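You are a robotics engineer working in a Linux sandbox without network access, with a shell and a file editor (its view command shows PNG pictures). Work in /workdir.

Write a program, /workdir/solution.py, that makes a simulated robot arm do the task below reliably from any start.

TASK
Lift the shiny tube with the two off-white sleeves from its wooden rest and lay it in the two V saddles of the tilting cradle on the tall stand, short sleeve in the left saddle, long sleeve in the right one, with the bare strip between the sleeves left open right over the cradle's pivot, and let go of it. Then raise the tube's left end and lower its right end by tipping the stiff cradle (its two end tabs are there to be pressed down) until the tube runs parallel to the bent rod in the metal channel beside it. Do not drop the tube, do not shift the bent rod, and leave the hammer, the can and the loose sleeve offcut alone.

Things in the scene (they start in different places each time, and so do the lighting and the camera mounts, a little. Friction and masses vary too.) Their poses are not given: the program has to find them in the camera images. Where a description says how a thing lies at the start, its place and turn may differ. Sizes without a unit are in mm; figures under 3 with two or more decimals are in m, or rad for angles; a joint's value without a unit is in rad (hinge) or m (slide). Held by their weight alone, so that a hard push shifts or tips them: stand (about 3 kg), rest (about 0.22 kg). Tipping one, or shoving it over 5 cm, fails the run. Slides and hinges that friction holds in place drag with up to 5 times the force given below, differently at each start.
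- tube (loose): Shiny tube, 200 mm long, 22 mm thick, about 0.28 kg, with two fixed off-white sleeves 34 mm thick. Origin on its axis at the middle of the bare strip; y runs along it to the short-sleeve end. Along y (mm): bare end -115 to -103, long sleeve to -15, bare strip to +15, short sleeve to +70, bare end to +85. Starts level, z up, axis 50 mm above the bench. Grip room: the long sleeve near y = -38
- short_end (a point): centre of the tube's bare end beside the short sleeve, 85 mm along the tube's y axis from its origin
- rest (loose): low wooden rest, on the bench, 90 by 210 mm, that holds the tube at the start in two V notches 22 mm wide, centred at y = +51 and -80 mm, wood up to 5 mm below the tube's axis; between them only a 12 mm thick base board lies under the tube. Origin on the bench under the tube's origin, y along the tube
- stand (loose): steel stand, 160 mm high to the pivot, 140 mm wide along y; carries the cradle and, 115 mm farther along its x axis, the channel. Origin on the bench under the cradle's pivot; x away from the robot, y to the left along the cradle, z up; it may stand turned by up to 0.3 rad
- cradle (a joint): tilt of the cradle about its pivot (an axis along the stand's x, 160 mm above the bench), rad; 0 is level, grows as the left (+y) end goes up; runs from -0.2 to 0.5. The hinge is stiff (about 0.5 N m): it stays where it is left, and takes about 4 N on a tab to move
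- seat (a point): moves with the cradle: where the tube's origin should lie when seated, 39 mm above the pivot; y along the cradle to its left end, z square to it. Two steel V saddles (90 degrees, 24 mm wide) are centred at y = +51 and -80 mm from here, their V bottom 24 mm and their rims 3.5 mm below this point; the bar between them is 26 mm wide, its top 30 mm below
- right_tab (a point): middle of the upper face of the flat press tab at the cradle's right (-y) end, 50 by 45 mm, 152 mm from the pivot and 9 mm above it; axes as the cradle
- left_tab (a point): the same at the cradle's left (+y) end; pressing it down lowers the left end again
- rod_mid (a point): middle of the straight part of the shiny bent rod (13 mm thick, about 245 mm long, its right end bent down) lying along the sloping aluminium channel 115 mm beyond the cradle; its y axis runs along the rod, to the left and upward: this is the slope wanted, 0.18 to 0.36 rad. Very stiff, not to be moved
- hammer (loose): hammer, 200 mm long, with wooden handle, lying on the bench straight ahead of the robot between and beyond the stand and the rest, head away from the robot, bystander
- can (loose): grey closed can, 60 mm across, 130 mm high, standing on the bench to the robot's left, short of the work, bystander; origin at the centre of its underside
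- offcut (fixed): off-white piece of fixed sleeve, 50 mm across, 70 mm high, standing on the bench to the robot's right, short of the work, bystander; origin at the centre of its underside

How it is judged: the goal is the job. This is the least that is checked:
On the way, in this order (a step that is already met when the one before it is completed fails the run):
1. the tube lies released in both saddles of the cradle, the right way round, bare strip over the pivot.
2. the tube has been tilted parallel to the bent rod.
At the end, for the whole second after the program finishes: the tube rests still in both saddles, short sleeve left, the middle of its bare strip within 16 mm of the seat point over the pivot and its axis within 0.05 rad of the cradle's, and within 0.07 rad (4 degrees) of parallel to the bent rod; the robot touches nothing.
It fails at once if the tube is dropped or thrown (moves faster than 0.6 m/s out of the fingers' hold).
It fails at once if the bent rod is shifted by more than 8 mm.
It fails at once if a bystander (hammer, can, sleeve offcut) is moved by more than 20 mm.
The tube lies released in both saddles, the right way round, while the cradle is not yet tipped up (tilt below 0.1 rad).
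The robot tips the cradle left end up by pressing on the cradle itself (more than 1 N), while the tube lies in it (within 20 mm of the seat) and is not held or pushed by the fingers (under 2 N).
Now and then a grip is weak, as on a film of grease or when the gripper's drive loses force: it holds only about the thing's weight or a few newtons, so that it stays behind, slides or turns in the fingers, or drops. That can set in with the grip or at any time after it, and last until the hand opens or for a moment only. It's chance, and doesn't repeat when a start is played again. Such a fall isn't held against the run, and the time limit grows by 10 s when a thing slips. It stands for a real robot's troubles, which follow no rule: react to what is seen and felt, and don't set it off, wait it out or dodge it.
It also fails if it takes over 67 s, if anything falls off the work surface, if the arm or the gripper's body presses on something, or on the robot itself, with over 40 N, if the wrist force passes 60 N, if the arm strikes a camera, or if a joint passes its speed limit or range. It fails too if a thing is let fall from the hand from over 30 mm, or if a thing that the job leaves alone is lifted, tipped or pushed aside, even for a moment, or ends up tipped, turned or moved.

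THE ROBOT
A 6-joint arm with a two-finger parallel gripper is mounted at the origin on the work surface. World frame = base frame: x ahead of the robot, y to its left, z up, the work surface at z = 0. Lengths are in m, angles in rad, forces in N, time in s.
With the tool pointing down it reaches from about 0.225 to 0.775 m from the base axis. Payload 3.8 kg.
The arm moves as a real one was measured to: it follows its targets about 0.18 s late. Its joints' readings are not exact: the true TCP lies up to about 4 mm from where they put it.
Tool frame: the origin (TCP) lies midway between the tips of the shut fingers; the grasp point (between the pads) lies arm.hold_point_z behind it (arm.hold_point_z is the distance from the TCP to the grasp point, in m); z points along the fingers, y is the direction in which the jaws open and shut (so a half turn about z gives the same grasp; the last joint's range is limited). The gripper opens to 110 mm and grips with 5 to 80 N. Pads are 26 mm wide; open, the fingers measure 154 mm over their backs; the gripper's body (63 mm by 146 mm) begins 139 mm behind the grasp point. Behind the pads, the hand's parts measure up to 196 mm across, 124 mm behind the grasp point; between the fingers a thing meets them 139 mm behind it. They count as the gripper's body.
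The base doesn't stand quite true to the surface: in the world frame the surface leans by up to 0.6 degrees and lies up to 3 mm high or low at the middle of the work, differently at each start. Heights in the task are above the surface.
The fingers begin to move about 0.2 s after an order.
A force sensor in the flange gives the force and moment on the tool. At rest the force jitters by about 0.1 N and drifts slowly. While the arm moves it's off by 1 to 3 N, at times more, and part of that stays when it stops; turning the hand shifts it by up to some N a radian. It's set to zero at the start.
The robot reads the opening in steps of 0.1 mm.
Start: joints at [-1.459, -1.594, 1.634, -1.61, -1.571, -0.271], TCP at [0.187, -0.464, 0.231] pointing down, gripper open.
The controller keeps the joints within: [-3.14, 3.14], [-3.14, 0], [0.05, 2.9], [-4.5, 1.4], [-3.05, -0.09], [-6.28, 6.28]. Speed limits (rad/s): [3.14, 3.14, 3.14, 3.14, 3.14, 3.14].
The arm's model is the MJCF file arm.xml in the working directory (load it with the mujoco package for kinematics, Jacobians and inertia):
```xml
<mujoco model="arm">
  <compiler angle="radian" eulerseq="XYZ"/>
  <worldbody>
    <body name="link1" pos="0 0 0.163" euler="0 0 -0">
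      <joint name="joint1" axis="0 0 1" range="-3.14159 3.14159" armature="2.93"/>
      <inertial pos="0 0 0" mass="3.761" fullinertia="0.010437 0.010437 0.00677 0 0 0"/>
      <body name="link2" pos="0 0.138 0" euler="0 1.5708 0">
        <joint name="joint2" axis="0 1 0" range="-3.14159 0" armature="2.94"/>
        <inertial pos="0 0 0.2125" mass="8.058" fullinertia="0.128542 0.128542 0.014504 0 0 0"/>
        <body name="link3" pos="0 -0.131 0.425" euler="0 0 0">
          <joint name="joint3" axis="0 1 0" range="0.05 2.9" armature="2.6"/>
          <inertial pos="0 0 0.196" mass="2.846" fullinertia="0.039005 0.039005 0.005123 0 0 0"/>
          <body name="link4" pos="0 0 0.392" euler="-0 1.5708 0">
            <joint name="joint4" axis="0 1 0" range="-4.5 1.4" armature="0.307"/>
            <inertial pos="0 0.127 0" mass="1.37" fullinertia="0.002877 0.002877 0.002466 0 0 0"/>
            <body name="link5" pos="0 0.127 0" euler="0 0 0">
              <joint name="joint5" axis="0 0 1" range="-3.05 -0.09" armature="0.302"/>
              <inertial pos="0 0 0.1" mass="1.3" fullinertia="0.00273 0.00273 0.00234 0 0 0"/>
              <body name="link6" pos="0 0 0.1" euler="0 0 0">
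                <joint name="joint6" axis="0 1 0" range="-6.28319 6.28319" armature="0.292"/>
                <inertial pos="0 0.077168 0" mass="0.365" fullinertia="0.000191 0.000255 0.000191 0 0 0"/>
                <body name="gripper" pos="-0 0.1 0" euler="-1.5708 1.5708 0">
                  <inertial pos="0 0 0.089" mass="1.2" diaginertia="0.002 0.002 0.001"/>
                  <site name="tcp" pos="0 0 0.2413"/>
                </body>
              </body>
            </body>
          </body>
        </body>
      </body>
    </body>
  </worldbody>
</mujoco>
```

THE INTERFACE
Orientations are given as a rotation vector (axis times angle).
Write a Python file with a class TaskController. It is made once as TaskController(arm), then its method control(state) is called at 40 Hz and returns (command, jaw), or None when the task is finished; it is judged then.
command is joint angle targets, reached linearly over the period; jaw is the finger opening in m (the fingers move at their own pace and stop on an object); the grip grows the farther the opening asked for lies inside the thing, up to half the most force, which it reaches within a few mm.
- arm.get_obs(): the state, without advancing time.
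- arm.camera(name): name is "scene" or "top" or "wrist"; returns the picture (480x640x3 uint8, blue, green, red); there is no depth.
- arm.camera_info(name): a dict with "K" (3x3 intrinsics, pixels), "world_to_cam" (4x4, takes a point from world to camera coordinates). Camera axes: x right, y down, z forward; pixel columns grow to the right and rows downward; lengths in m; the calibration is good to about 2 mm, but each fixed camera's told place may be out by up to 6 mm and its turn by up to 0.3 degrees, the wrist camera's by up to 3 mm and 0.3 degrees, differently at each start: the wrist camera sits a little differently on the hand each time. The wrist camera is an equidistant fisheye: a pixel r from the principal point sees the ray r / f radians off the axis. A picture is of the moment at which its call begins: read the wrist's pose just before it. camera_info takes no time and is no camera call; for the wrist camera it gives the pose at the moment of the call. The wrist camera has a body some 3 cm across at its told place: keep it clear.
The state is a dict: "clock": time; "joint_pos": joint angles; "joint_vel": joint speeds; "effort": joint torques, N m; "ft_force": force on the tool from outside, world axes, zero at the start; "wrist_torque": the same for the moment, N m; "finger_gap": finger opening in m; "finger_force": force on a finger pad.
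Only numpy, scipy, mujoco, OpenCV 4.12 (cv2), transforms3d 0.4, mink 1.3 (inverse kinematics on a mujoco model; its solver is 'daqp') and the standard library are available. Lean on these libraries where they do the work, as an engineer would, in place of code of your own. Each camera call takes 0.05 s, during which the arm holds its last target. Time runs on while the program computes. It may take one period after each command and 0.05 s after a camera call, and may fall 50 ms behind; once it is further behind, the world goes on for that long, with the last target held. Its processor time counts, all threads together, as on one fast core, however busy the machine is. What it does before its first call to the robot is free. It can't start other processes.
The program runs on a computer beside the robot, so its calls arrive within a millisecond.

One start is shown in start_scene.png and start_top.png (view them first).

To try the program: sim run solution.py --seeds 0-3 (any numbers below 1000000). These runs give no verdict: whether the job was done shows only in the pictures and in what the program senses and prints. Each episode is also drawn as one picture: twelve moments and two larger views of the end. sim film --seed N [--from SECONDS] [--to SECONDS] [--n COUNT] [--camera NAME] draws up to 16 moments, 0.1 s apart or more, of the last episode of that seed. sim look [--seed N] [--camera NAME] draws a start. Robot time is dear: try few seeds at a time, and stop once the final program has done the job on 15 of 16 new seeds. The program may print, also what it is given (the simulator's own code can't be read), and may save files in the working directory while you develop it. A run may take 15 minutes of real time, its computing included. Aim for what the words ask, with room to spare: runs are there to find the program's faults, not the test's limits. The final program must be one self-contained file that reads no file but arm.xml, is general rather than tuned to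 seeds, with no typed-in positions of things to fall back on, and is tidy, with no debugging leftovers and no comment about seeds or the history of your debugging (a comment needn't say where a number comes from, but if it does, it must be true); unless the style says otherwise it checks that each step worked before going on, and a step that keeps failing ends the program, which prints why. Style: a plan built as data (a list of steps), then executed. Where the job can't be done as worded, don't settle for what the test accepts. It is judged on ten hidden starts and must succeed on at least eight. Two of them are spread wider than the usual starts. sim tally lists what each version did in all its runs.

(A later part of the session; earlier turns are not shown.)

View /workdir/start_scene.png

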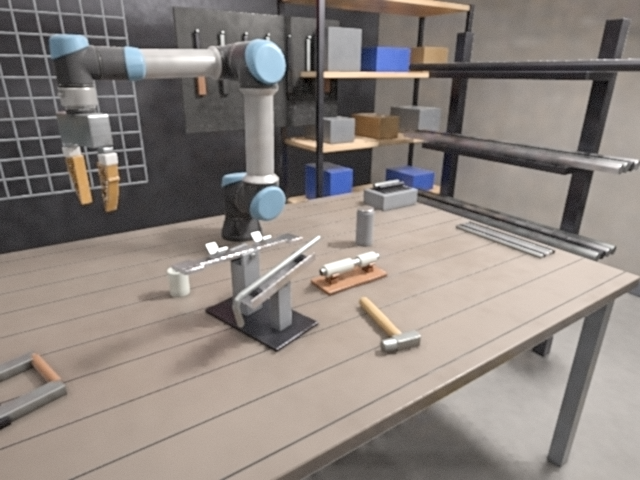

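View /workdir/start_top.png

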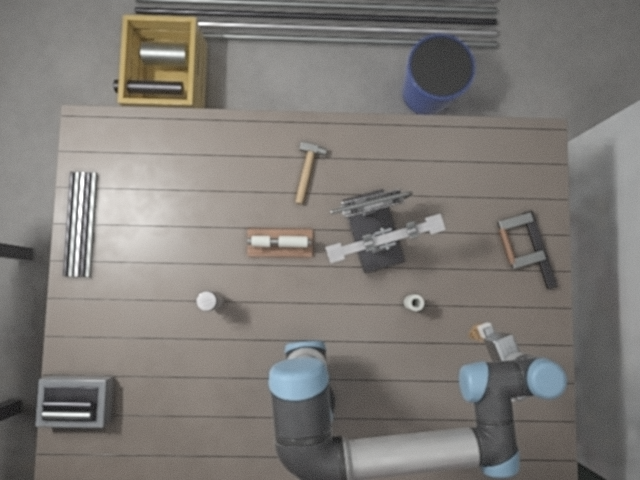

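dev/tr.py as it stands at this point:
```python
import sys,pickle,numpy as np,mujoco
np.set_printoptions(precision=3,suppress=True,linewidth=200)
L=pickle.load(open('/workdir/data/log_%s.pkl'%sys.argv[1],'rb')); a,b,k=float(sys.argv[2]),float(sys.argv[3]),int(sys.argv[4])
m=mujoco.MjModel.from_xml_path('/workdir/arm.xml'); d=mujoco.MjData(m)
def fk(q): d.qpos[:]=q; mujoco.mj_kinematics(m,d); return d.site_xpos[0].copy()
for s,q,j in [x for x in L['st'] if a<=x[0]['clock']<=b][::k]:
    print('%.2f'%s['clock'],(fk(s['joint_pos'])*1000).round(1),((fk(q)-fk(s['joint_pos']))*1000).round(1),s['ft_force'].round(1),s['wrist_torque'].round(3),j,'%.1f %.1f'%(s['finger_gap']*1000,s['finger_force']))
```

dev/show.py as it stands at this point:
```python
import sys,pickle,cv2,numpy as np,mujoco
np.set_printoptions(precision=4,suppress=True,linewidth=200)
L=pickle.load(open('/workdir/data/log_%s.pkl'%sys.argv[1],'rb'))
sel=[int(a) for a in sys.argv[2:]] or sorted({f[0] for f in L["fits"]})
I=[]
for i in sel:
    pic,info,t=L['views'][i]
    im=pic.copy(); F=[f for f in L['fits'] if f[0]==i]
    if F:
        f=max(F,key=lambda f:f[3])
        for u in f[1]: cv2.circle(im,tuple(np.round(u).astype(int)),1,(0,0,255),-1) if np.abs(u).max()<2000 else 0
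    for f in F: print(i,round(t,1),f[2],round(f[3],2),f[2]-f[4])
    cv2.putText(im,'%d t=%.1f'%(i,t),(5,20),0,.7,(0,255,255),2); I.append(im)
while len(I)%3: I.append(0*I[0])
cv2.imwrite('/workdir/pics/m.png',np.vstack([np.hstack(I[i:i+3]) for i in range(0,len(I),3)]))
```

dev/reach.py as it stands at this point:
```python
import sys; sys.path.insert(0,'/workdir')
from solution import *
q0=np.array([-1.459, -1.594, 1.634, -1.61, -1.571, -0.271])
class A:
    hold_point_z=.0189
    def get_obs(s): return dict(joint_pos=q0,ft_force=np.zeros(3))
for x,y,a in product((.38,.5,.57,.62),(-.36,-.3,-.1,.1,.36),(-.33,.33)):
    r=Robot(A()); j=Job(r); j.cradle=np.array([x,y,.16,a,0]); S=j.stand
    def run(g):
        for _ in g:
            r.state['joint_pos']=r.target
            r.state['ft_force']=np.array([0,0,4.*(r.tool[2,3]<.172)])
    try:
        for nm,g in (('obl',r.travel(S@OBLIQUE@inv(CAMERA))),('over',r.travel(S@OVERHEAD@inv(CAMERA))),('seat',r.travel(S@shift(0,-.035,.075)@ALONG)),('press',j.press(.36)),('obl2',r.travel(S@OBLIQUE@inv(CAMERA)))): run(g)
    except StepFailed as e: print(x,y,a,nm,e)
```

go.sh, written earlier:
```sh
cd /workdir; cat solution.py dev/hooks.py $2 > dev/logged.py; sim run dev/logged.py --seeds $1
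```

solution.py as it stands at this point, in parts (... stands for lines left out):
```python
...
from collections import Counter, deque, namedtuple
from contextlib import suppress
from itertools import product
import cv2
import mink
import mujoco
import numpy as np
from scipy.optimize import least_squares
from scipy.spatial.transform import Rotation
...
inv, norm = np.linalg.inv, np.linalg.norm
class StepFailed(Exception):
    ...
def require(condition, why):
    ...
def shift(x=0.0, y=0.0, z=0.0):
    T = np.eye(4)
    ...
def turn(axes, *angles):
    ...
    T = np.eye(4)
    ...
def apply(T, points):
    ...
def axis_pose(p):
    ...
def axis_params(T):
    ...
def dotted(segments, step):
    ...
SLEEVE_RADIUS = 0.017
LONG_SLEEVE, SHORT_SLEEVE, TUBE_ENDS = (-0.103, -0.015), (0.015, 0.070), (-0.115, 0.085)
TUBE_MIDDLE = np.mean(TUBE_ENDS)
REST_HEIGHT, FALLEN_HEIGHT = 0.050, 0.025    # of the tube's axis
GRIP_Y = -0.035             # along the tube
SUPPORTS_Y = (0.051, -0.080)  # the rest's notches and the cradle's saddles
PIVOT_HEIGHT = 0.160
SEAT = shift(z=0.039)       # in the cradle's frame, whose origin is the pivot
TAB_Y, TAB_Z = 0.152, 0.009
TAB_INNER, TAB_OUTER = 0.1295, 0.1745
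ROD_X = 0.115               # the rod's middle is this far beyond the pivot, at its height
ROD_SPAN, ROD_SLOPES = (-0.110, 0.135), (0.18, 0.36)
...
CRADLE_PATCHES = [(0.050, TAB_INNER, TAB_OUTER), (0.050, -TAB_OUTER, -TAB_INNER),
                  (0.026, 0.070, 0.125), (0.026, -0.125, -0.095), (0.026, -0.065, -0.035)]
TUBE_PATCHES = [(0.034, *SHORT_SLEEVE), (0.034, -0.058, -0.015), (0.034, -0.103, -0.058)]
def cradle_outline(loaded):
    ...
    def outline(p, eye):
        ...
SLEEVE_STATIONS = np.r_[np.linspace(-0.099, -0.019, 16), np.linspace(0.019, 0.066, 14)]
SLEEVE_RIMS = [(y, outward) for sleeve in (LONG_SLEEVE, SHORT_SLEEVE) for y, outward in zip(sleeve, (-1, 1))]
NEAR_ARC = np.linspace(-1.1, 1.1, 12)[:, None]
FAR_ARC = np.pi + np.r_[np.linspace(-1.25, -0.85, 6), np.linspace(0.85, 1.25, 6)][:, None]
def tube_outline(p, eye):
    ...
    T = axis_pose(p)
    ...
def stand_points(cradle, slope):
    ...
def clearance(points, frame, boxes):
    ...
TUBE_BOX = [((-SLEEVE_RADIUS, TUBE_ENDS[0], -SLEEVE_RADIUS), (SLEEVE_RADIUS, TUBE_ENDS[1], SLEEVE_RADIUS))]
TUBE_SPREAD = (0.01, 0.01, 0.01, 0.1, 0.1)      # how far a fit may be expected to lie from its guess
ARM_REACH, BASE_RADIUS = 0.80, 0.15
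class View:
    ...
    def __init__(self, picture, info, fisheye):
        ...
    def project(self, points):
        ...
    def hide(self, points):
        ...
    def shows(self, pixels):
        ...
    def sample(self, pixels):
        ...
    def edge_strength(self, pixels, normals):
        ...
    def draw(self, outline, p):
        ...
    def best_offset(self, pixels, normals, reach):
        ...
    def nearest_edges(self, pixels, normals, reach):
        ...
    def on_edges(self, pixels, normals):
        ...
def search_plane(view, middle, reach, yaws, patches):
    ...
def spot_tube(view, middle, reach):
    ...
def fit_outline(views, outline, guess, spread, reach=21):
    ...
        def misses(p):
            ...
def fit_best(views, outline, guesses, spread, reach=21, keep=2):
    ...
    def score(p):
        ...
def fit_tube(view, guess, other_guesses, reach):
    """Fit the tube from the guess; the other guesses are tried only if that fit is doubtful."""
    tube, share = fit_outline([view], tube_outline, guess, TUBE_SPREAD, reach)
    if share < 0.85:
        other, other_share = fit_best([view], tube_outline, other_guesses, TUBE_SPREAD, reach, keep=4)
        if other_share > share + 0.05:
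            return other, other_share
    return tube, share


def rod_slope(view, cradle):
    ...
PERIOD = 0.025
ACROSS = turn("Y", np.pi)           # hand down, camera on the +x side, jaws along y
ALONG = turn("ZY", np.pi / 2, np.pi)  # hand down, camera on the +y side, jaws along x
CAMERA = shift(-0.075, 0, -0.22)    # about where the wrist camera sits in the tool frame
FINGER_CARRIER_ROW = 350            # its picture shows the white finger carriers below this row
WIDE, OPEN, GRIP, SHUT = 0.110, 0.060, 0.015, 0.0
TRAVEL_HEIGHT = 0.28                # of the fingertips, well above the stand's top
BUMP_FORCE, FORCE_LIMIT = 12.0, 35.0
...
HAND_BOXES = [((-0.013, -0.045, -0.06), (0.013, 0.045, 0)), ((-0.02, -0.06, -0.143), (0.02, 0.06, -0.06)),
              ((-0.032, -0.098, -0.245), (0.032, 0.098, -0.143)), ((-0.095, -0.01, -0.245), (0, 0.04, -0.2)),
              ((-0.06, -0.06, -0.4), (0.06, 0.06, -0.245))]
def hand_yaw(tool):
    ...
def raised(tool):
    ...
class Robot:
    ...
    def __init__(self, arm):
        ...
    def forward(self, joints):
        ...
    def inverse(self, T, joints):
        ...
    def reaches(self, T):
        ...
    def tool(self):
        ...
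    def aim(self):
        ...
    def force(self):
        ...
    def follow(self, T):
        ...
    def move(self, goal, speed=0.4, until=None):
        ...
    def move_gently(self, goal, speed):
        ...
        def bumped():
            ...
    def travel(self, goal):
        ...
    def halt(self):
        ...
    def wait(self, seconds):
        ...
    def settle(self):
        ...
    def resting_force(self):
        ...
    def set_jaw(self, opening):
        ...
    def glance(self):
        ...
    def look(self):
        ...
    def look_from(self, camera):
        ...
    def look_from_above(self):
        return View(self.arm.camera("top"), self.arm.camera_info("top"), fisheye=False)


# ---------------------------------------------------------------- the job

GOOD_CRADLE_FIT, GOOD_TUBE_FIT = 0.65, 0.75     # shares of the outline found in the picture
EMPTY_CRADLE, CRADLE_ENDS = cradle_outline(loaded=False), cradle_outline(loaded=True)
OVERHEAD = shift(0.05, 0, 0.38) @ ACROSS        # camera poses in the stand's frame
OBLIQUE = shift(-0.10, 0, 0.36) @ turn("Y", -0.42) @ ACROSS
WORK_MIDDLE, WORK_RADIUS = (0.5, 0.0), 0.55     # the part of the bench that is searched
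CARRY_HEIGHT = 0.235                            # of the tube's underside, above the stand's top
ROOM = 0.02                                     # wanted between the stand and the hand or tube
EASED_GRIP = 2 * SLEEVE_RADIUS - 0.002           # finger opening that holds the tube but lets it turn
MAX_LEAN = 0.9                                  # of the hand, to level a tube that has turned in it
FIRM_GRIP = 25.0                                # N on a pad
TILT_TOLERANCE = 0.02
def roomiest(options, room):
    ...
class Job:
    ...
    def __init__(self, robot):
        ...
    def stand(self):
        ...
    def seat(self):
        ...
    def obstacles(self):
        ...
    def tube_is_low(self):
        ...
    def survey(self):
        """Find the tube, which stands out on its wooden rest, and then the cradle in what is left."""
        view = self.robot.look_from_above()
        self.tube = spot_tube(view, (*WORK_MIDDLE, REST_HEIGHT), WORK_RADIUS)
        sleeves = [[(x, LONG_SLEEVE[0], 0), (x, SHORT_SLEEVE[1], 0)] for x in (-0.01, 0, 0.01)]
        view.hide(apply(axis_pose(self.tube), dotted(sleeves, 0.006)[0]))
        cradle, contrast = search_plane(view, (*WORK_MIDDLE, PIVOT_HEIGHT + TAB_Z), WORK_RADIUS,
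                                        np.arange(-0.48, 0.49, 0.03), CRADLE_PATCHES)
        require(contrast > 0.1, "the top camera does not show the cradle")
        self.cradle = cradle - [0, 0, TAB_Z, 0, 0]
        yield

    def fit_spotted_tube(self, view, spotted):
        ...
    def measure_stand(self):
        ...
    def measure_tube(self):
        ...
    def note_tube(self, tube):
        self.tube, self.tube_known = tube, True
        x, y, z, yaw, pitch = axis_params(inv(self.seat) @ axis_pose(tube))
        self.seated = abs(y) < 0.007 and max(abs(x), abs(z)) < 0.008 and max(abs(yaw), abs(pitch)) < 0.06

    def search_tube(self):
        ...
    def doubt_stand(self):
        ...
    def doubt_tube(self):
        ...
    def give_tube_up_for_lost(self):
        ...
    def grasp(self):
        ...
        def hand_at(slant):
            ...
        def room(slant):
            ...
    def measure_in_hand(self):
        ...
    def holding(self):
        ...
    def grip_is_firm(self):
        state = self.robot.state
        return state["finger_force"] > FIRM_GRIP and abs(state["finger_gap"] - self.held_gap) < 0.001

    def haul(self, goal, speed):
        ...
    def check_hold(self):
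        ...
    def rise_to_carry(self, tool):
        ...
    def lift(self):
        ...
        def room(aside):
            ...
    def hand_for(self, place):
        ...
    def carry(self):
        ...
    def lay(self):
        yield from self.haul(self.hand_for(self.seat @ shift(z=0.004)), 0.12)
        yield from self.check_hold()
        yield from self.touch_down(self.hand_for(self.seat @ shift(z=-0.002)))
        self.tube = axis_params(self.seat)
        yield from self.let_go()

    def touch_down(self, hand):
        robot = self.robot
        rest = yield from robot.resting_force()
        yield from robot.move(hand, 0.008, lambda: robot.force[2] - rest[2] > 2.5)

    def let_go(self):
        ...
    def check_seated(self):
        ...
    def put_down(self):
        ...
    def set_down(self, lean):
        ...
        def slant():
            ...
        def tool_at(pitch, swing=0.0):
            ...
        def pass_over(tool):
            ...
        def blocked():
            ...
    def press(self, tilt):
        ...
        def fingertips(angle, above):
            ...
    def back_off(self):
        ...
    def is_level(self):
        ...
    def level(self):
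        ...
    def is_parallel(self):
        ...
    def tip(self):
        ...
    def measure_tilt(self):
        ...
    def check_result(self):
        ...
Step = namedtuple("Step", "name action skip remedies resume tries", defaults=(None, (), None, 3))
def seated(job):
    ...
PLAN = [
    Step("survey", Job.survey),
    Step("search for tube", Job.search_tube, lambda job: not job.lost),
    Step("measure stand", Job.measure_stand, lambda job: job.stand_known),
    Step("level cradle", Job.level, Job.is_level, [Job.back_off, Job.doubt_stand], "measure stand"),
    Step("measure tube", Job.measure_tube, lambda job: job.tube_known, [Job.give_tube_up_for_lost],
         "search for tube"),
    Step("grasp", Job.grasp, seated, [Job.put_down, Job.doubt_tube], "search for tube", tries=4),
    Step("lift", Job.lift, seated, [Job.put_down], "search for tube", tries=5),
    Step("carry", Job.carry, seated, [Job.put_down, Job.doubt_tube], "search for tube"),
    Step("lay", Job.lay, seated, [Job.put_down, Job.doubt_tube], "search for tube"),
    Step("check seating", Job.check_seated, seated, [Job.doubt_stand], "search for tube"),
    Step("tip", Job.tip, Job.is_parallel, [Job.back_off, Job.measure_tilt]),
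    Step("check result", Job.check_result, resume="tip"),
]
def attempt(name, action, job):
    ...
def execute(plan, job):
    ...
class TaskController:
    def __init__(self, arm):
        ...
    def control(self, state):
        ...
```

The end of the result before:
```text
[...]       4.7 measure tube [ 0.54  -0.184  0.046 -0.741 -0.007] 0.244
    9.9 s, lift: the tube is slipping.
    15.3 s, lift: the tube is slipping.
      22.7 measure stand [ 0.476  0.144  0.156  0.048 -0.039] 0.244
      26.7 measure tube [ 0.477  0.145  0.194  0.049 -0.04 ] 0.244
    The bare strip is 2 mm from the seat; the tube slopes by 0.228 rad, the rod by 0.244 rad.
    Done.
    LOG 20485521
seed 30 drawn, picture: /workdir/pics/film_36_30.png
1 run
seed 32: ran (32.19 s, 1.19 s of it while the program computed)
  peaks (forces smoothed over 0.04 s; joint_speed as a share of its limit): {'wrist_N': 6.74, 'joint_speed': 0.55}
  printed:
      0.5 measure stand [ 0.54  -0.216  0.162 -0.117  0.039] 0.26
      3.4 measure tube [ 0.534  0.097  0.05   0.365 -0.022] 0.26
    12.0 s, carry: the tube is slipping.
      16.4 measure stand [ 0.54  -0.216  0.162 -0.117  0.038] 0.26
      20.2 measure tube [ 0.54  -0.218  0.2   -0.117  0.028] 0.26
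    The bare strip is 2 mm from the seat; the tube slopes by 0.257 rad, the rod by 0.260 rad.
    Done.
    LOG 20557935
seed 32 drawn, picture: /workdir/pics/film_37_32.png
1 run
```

```bash
cd /workdir; python dev/tr.py 20485521 9.4 10.6 3; echo; python dev/tr.py 20485521 19.5 23 6; python dev/show.py 20485521 | cut -c1-70 | awk '$2>15 && $2<23'; echo; python dev/tr.py 20557935 11.8 16.6 6; python dev/show.py 20557935 | cut -c1-70 | awk '$2>11.9 && $2<17'; cp $(sim film --seed 30 --from 15 --to 23 --n 16 | sed 's/picture: //') pics/a.png
```

View /workdir/pics/a.png

```text
9.40 [ 515.  -210.    27.9] [ 0.  -0.  -0.1] [ 0.3 -4.3  0.4] [ 0.09  -0.038 -0.112] 0.015 60.0 0.0
9.47 [ 515.  -210.    27.8] [ 0.   0.  -0.1] [-0.  -4.7  0.3] [ 0.065 -0.039 -0.105] 0.015 60.0 0.0
9.55 [ 515.  -210.    27.8] [-0. -0. -0.] [ 0.1 -4.5  0.3] [ 0.069 -0.034 -0.11 ] 0.015 60.0 0.0
9.62 [ 515.  -210.    27.8] [ 0. -0. -0.] [ 0.1 -4.6  0.4] [ 0.08  -0.03  -0.115] 0.015 43.0 0.0
9.70 [ 515.1 -210.    27.8] [-0.  0. -0.] [ 0.7 -4.6  0.2] [-0.051 -0.208 -0.126] 0.015 31.0 40.0
9.78 [ 515.1 -210.    27.8] [-0.  0. -0.] [ 0.8 -5.   0.1] [-0.051 -0.2   -0.126] 0.015 31.0 40.0
9.90 [ 515.1 -210.    27.8] [-0.   0.   0.6] [ 0.6 -5.   0.1] [-0.069 -0.212 -0.13 ] 0.015 29.6 40.0
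9.97 [ 515.  -210.    27.9] [ 0.  -0.   0.5] [ 1.1 -4.9 -2.4] [-0.106 -0.36  -0.154] 0.015 29.6 40.0
10.05 [ 515.  -210.    28.1] [ 0.1 -0.   0.4] [ 0.6 -4.6 -2.5] [-0.05  -0.273 -0.184] 0.015 29.6 40.0
10.22 [ 515.  -209.9   28.2] [ 0.1 -0.1  0.2] [ 0.9 -4.5 -2.6] [-0.029 -0.296 -0.173] 0.015 29.6 40.0
10.30 [ 515.  -209.9   28.2] [ 0.1 -0.1  0.2] [ 1.2 -4.9 -2.7] [-0.044 -0.286 -0.181] 0.015 29.6 40.0
10.38 [ 515.  -209.9   28.2] [ 0.1 -0.1  0.4] [ 1.5 -4.9 -2.7] [-0.034 -0.301 -0.189] 0.015 29.6 40.0
10.45 [ 514.9 -209.9   28.3] [ 0.1 -0.1  0.7] [ 1.2 -4.7 -2.9] [-0.031 -0.269 -0.176] 0.015 29.6 40.0
10.53 [ 514.9 -209.9   28.4] [ 0.1 -0.1  0.6] [ 0.8 -4.6 -3.1] [ 0.025 -0.185 -0.146] 0.015 29.6 40.0
10.60 [ 514.9 -209.8   28.6] [ 0.1 -0.1  0.3] [ 0.6 -4.5 -3.5] [ 0.069 -0.127 -0.132] 0.015 29.6 40.0

19.52 [477.2 112.2 257.3] [ 0.5  0.1 -0.4] [ 2.6 -4.9 -4.8] [-1.919 -0.073 -0.176] 0.015 30.0 40.0
19.67 [477.5 112.1 256.7] [0.2 0.2 0.2] [ 2.2 -4.3 -5.1] [-1.864 -0.045 -0.156] 0.015 30.0 40.0
19.82 [477.6 112.2 256.6] [0.2 0.1 0.3] [ 2.  -4.4 -5.1] [-1.858 -0.036 -0.183] 0.015 30.0 40.0
20.02 [477.6 112.2 256.6] [0.1 0.1 0.3] [ 2.5 -4.4 -4.6] [-1.867 -0.029 -0.174] 0.015 30.0 40.0
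20.17 [477.6 112.2 256.5] [ 0.2  0.2 -2.1] [ 2.1 -4.4 -4.3] [-1.839 -0.052 -0.163] 0.015 30.0 40.0
20.32 [477.6 112.3 253.7] [ 0.1  0.4 -8.1] [ 2.3 -4.7 -3.8] [-1.829 -0.023 -0.146] 0.015 30.0 40.0
20.47 [477.7 112.6 245.7] [  0.1   0.7 -13.4] [ 2.1 -4.4 -4.3] [-1.816 -0.031 -0.155] 0.015 30.0 40.0
20.62 [477.7 113.1 233.4] [  0.    0.8 -15.7] [ 2.1 -4.1 -4.8] [-1.851 -0.026 -0.182] 0.015 30.0 40.0
20.77 [477.7 113.6 219.4] [  0.1   0.7 -14.4] [ 2.8 -4.8 -4.7] [-1.879 -0.051 -0.175] 0.015 30.0 40.0
20.92 [477.6 114.1 206.9] [ 0.1  0.5 -9.8] [ 2.7 -4.5 -5.5] [-1.888 -0.03  -0.173] 0.015 30.0 40.0
21.07 [477.5 114.5 198.7] [ 0.2  0.2 -3.8] [ 2.  -4.6 -5. ] [-1.92  -0.046 -0.177] 0.015 30.0 40.0
21.22 [477.6 114.5 194.9] [ 0.1 -0.  -3.4] [ 2.  -4.5 -5. ] [-1.87  -0.045 -0.182] 0.015 30.0 40.0
21.37 [477.5 114.5 192.1] [ 0.2  0.1 -0.6] [ 2.4 -5.  -4.9] [-1.835 -0.082 -0.218] 0.015 30.0 40.0
21.52 [477.6 114.4 191.4] [0.1 0.1 0.1] [ 2.4 -4.7 -4.5] [-1.76  -0.109 -0.247] 0.015 30.0 40.0
21.93 [477.6 114.4 191.2] [0.1 0.1 0.2] [ 2.3 -5.  -4.2] [-1.733 -0.116 -0.257] 0.06 30.0 40.0
22.07 [477.7 114.5 191.4] [0. 0. 0.] [ 2.2 -4.8 -0.9] [-1.195  0.003 -0.167] 0.06 52.2 0.0
22.23 [477.7 114.5 191.4] [-0. -0. -0.] [ 2.2 -4.7 -1.1] [-1.188  0.001 -0.183] 0.06 59.7 0.0
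22.38 [477.7 114.4 191.6] [ 0.3 -3.5  6.3] [ 2.1 -4.2 -1.8] [-1.186 -0.005 -0.176] 0.06 60.0 0.0
22.52 [477.8 110.2 199.3] [  0.8 -12.3  22.4] [ 1.1 -4.  -3.4] [-1.186  0.038 -0.157] 0.06 60.0 0.0
22.68 [478.7  99.4 218.6] [ 0.2 -9.  16.6] [ 2.3 -3.6 -1.9] [-1.205  0.037 -0.156] 0.06 60.0 0.0
22.82 [479.   92.5 233.1] [-0.1 -2.1 21.8] [ 2.6 -4.6 -2.5] [-1.306  0.042 -0.171] 0.11 60.0 0.0
22.98 [479.1  90.7 253.6] [-0.2 -0.3 25.7] [ 2.  -4.7 -2.4] [-1.223  0.037 -0.17 ] 0.11 85.9 0.0
16 15.9 [ 0.5393 -0.183   0.2206 -0.7472 -0.1067] 0.6 [ 0.0012  0.0011
16 15.9 [ 0.5337 -0.1894  0.1917 -0.735  -0.5513] 0.82 [-0.0006 -0.001
16 15.9 [ 0.5338 -0.1886  0.1973 -0.7409 -0.5834] 0.82 [-0.0014 -0.001
16 15.9 [ 0.5388 -0.1842  0.2075 -0.7408 -0.3788] 0.69 [0.0027 0.0021 
16 15.9 [ 0.5342 -0.1887  0.1918 -0.7384 -0.5824] 0.74 [0.001  0.0008 
17 19.9 [ 0.4759  0.1427  0.2602  0.0561 -0.0765] 0.88 [-0.0001 -0.002
18 21.5 [ 0.4759  0.1448  0.196   0.0555 -0.0726] 0.81 [-0.0001 -0.000
18 21.5 [ 0.4759  0.1448  0.196   0.0555 -0.0726] 0.81 [-0.0001 -0.000
18 21.5 [ 0.4776  0.1038  0.1551  0.0189 -1.4507] 0.69 [-0.0001 -0.004
18 21.5 [ 0.4747  0.1019  0.1549  0.2877 -1.4436] 0.59 [-0.0032 -0.003
18 21.5 [ 0.4761  0.1462  0.193   0.0565 -0.0509] 0.8 [ 0.0003 -0.0036

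11.81 [ 540.1 -140.7  235.7] [ -1.6 -40.5   0.3] [ 2.6  6.3 -2.8] [ 0.011  0.001 -0.014] 0.015 31.0 40.0
12.01 [ 538.8 -186.4  235.8] [ -1.2 -27.9   0.2] [ 1.9  3.  -2.4] [-0.489  0.03  -0.009] 0.015 32.1 8.2
12.16 [ 537.8 -206.9  235.8] [-0.3 -7.4  0.2] [ 2.8  3.6 -1.3] [-0.369  0.014  0.003] 0.015 33.2 2.3
12.31 [ 537.5 -212.9  235.8] [ 0.  -1.4  0.2] [ 2.2  4.4 -1.8] [-0.165  0.011 -0.015] 0.015 31.2 40.0
12.62 [ 537.5 -214.1  235.9] [ 0.  -0.1  0.2] [ 2.4  6.  -1.6] [ 0.017 -0.112 -0.053] 0.015 31.2 40.0
12.78 [ 537.5 -214.3  236. ] [ 0.  -5.1  1.6] [ 2.7  6.8 -1.7] [0.045 0.011 0.007] 0.015 31.2 40.0
12.93 [ 537.3 -218.4  237. ] [  0.3 -12.8   4.2] [ 2.7  7.5 -0.9] [-0.234 -0.008 -0.016] 0.015 31.2 40.0
13.07 [ 536.6 -228.3  238.8] [  1.  -13.3   5.8] [ 2.2  3.3 -0.9] [-1.187  0.066  0.003] 0.015 31.2 40.0
13.22 [ 536.6 -238.9  241.5] [ 1.  -5.2  3.7] [ 2.7  1.4 -2.4] [-2.055  0.204  0.004] 0.015 31.2 40.0
13.38 [ 537.2 -243.4  243.7] [ 0.5 -0.6  1.6] [ 2.4  1.9 -1. ] [-2.037  0.228 -0.014] 0.015 31.2 40.0
13.53 [ 537.5 -244.   244.7] [0.2 0.  0.5] [ 2.3  2.9 -1.6] [-1.977  0.228 -0.026] 0.015 31.2 40.0
13.68 [ 537.6 -244.1  245. ] [0.1 0.1 0.2] [ 1.5  2.6 -1.3] [-1.968  0.21  -0.013] 0.015 31.2 40.0
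14.02 [ 537.6 -244.1  245.1] [0.  0.  0.2] [ 2.1  3.2 -1.6] [-1.976  0.229 -0.003] 0.015 31.2 40.0
14.17 [ 537.6 -244.1  244.8] [ 0.   0.  -3.4] [ 2.3  3.2 -1.2] [-1.935  0.223 -0.019] 0.015 31.2 40.0
14.32 [ 537.6 -244.2  240.9] [ -0.   0. -10.] [ 2.6  2.7 -0.6] [-1.928  0.218  0.003] 0.015 31.2 40.0
14.47 [ 537.6 -244.2  231.5] [ -0.1   0.1 -14.6] [ 1.6  2.6 -0.6] [-1.957  0.247  0.003] 0.015 31.2 40.0
14.62 [ 537.6 -244.3  218.3] [ -0.1   0.1 -15.2] [ 1.5  2.1 -0.9] [-2.     0.232 -0.011] 0.015 31.2 40.0
14.77 [ 537.5 -244.3  205.1] [ -0.    0.  -11.5] [ 2.2  2.3 -1.4] [-2.032  0.23  -0.006] 0.015 31.2 40.0
14.92 [ 537.4 -244.3  195.5] [ 0.   0.  -4.7] [ 1.6  2.2 -1.6] [-2.059  0.246 -0.004] 0.015 31.2 40.0
15.07 [ 537.4 -244.2  191.7] [ 0.1  0.  -0.8] [ 2.1  2.6 -1.1] [-2.025  0.227 -0.012] 0.015 31.2 40.0
15.22 [ 537.4 -244.3  190.9] [ 0.1  0.  -0. ] [ 2.5  2.7 -0.4] [-1.991  0.231 -0.001] 0.015 31.2 40.0
15.59 [ 537.4 -244.3  190.7] [0.1 0.  0.2] [ 2.   2.7 -0.3] [-1.976  0.234 -0.009] 0.06 31.2 40.0
15.74 [ 537.4 -244.2  190.8] [ 0. -0.  0.] [2.3 2.8 1.4] [-1.557  0.176 -0.012] 0.06 52.7 0.0
15.89 [ 537.4 -244.2  190.9] [0. 0. 0.] [2.  2.2 1.6] [-1.557  0.197  0.   ] 0.06 59.7 0.0
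16.04 [ 537.4 -244.3  191. ] [-0.5 -4.3  5.7] [2.3 2.6 0.8] [-1.563  0.174 -0.004] 0.06 60.0 0.0
16.19 [ 536.8 -249.5  198.2] [ -1.8 -15.3  20.4] [ 3.   3.1 -0.8] [-1.541  0.168  0.005] 0.06 60.0 0.0
16.34 [ 535.5 -263.   215.8] [ -1.6 -11.   15.1] [2.5 1.3 1.1] [-1.531  0.169 -0.004] 0.06 60.0 0.0
16.49 [ 534.3 -271.6  228.1] [-0.4 -2.4 16.7] [2.3 2.  0.7] [-1.653  0.198  0.003] 0.11 60.0 0.0
17 12.4 [ 0.54   -0.178   0.2567 -0.0415  0.0461] 0.55 [0.0011 0.0014 
17 12.4 [ 0.5383 -0.1858  0.2299 -0.0642 -0.5688] 0.87 [-0.0003 -0.001
17 12.4 [ 0.5391 -0.1864  0.2227 -0.0527 -0.5254] 0.72 [ 0.0005 -0.002
17 12.4 [ 0.5386 -0.186   0.2267 -0.0597 -0.5498] 0.81 [ 0.0001 -0.000
17 12.4 [ 0.5383 -0.1858  0.2299 -0.0643 -0.5695] 0.89 [-0.0002 -0.000
18 13.7 [ 0.54   -0.2175  0.2558 -0.1214  0.0381] 0.79 [ 0.0002  0.000
18 13.7 [ 0.535  -0.2492  0.216  -0.1064 -1.3213] 0.72 [-0.001   0.002
18 13.7 [ 0.54   -0.2175  0.2558 -0.1214  0.0381] 0.79 [ 0.0002  0.000
18 13.7 [ 0.5338 -0.2447  0.2189 -0.1337 -1.3083] 0.61 [-0.0027  0.001
18 13.7 [ 0.5398 -0.2178  0.2538 -0.122  -0.0222] 0.74 [-0.      0.000
19 15.2 [ 0.5398 -0.2176  0.2018 -0.1183  0.0407] 0.74 [0.     0.     
19 15.2 [ 0.5398 -0.2176  0.2018 -0.1183  0.0407] 0.74 [0.     0.     
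19 15.2 [ 0.5348 -0.2493  0.1638 -0.106  -1.3186] 0.71 [-0.001   0.002
19 15.2 [ 0.54   -0.2175  0.2031 -0.1159  0.0798] 0.69 [ 0.0002 -0.   
19 15.2 [ 0.5349 -0.2425  0.1638 -0.1331 -1.2961] 0.71 [-0.0015  0.004
```

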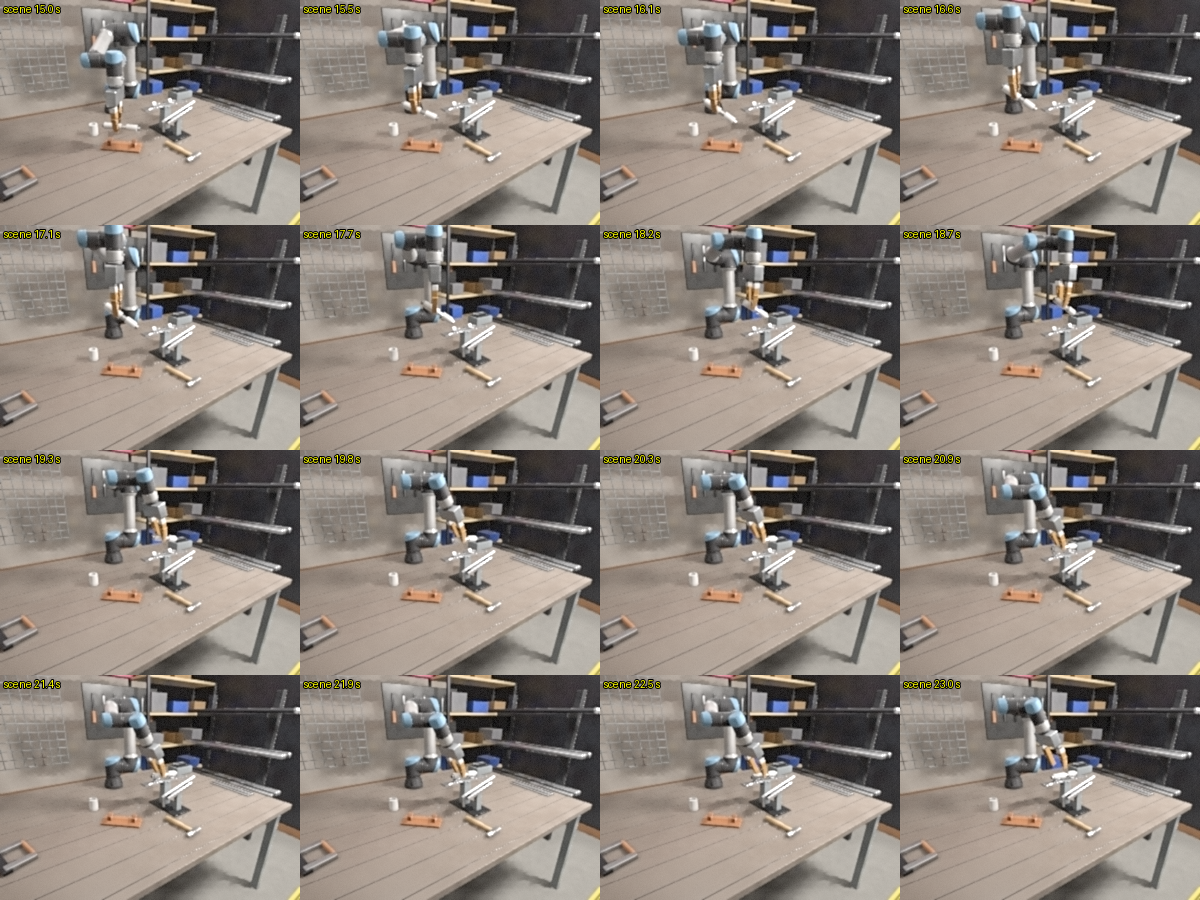

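```bash
cd /workdir; python - <<'E'
s=open('solution.py').read()
def rep(a,b):
    global s
    assert s.count(a)==1,(s.count(a),a)
    s=s.replace(a,b)
def cut(a,b,new):
    global s
    i=s.index(a); j=s.index(b,i); s=s[:i]+new+s[j:]
rep("self.held_gap) < 0.001","self.held_gap) < 0.0025")
rep("if other_share > share + 0.05:","if other_share > max(share + 0.05, 0.78):")
cut("OVERHEAD = ","WORK_MIDDLE",'''# Camera poses in the stand's frame. The hand is turned as for laying the tube, so that the error
# in the camera's mount is the same for the cradle as for the tube.
OVERHEAD = shift(0, 0.06, 0.40) @ ALONG
OBLIQUE = shift(-0.13, 0.06, 0.38) @ turn("Y", -0.40) @ ALONG
''')
rep("abs(y) < 0.007 and max(abs(x), abs(z)) < 0.008 and max(abs(yaw), abs(pitch)) < 0.06","abs(x) < 0.011 and max(abs(y), abs(z)) < 0.007 and max(abs(yaw), abs(pitch)) < 0.06")
rep("shift(z=0.004)), 0.12","shift(z=0.005)), 0.12"); rep("hand, 0.008, lambda","hand, 0.009, lambda")
open('solution.py','w').write(s)
E
python dev/reach.py; bash dev/go.sh 24,25,130 | grep -v drawn | tee /tmp/o; python dev/show.py $(grep LOG /tmp/o | tail -1 | awk '{print $2}') | cut -c1-70
```

View /workdir/pics/m.png

```text
0.57 -0.36 0.33 obl2 [ 0.597 -0.529  0.234] is out of reach
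0.62 -0.36 0.33 obl2 [ 0.647 -0.529  0.177] is out of reach
0.62 -0.3 0.33 obl2 [ 0.647 -0.469  0.269] is out of reach
seed 24: ran (30.15 s, 0.9 s of it while the program computed)
  peaks (forces smoothed over 0.04 s; joint_speed as a share of its limit): {'wrist_N': 4.4, 'joint_speed': 0.55}
  printed:
      0.5 measure stand [ 0.476 -0.278  0.157 -0.003 -0.092] 0.326
      4.5 measure tube [ 0.546  0.155  0.049 -0.372 -0.005] 0.326
      17.9 check seating [-0.0002  0.     -0.0024 -0.0011 -0.0126] 0.326
    The bare strip is 4 mm from the seat; the tube slopes by 0.329 rad, the rod by 0.326 rad.
    Done.
    LOG 20670579
seed 25: ran (26.8 s, 1.0 s of it while the program computed)
  peaks (forces smoothed over 0.04 s; joint_speed as a share of its limit): {'wrist_N': 6.78, 'joint_speed': 0.54}
  printed:
      0.6 measure stand [ 0.533  0.146  0.159 -0.085  0.021] 0.202
      4.3 measure tube [ 0.552 -0.18   0.048  0.713 -0.02 ] 0.202
      17.0 check seating [ 0.0002  0.0001 -0.0008  0.0005 -0.0101] 0.202
    The bare strip is 2 mm from the seat; the tube slopes by 0.203 rad, the rod by 0.202 rad.
    Done.
    LOG 20666852
seed 130: ran (33.95 s, 0.85 s of it while the program computed)
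  peaks (forces smoothed over 0.04 s; joint_speed as a share of its limit): {'wrist_N': 6.5, 'joint_speed': 0.54}
  printed:
      0.8 measure stand [ 0.557 -0.159  0.162 -0.059 -0.071] 0.352
      4.5 measure tube [ 0.648  0.114  0.051 -0.329 -0.006] 0.352
    9.6 s, lift: the tube has moved 13 mm in the hand.
      21.8 check seating [-0.0006  0.0003 -0.0028 -0.0008 -0.0107] 0.352
    The bare strip is 2 mm from the seat; the tube slopes by 0.340 rad, the rod by 0.352 rad.
    Done.
    LOG 20683324
3 run
1 3.3 [ 0.5571 -0.1587  0.1617 -0.0594  0.3396] 0.98 [ 0.0047 -0.0041 
1 3.3 [ 0.5568 -0.1651  0.1586 -0.0397  0.1321] 0.55 [ 0.0044 -0.0104 
2 4.5 [ 0.5571 -0.1587  0.1617 -0.0594  0.3396] 0.98 [ 0.0047 -0.0041 
2 4.5 [ 0.5568 -0.1651  0.1586 -0.0397  0.1321] 0.55 [ 0.0044 -0.0104 
3 6.0 [ 0.6479  0.1138  0.0512 -0.3285 -0.0061] 0.99 [ 0.005  -0.0073 
4 7.3 [ 0.6466  0.1132  0.0504 -0.3293 -0.0071] 1.0 [-0.0013 -0.0006 -
5 8.9 [ 0.6485  0.1125  0.0506 -0.3217 -0.006 ] 0.94 [ 0.0019 -0.0008 
7 9.6 [ 0.6485  0.1122  0.0575 -0.3201 -0.1079] 0.87 [ 0.0001 -0.0002 
8 9.7 [ 0.6484  0.1123  0.0576 -0.3208 -0.1114] 0.87 [-0.      0.     
9 9.8 [ 0.6484  0.1122  0.0576 -0.3211 -0.113 ] 0.89 [-0.      0.     
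10 10.7 [ 0.6484  0.1122  0.0508 -0.3208 -0.0071] 0.87 [ 0.0003 -0.   
11 12.1 [ 0.6488  0.1124  0.0505 -0.3201 -0.0043] 1.0 [ 0.0004 -0.    
12 13.7 [ 0.6508  0.1116  0.0506 -0.3094 -0.0052] 0.91 [ 0.002  -0.000
14 14.3 [ 0.6508  0.1115  0.0618 -0.3096 -0.0142] 0.91 [ 0.0001 -0.000
25 18.2 [ 0.5572 -0.1557  0.2576 -0.0636 -0.0734] 0.86 [-0.0001  0.   
28 19.4 [ 0.5572 -0.1556  0.2055 -0.0574 -0.0708] 0.87 [ 0.     -0.   
29 22.2 [ 0.5567 -0.1559  0.1978 -0.0602 -0.0817] 0.97 [-0.0006  0.000
30 32.6 [ 0.5575 -0.1721  0.1967 -0.0594  0.3396] 1.0 [ 0.0012 -0.0004
30 32.6 [ 0.5575 -0.1721  0.1967 -0.0594  0.3394] 1.0 [ 0.0011 -0.0019
```

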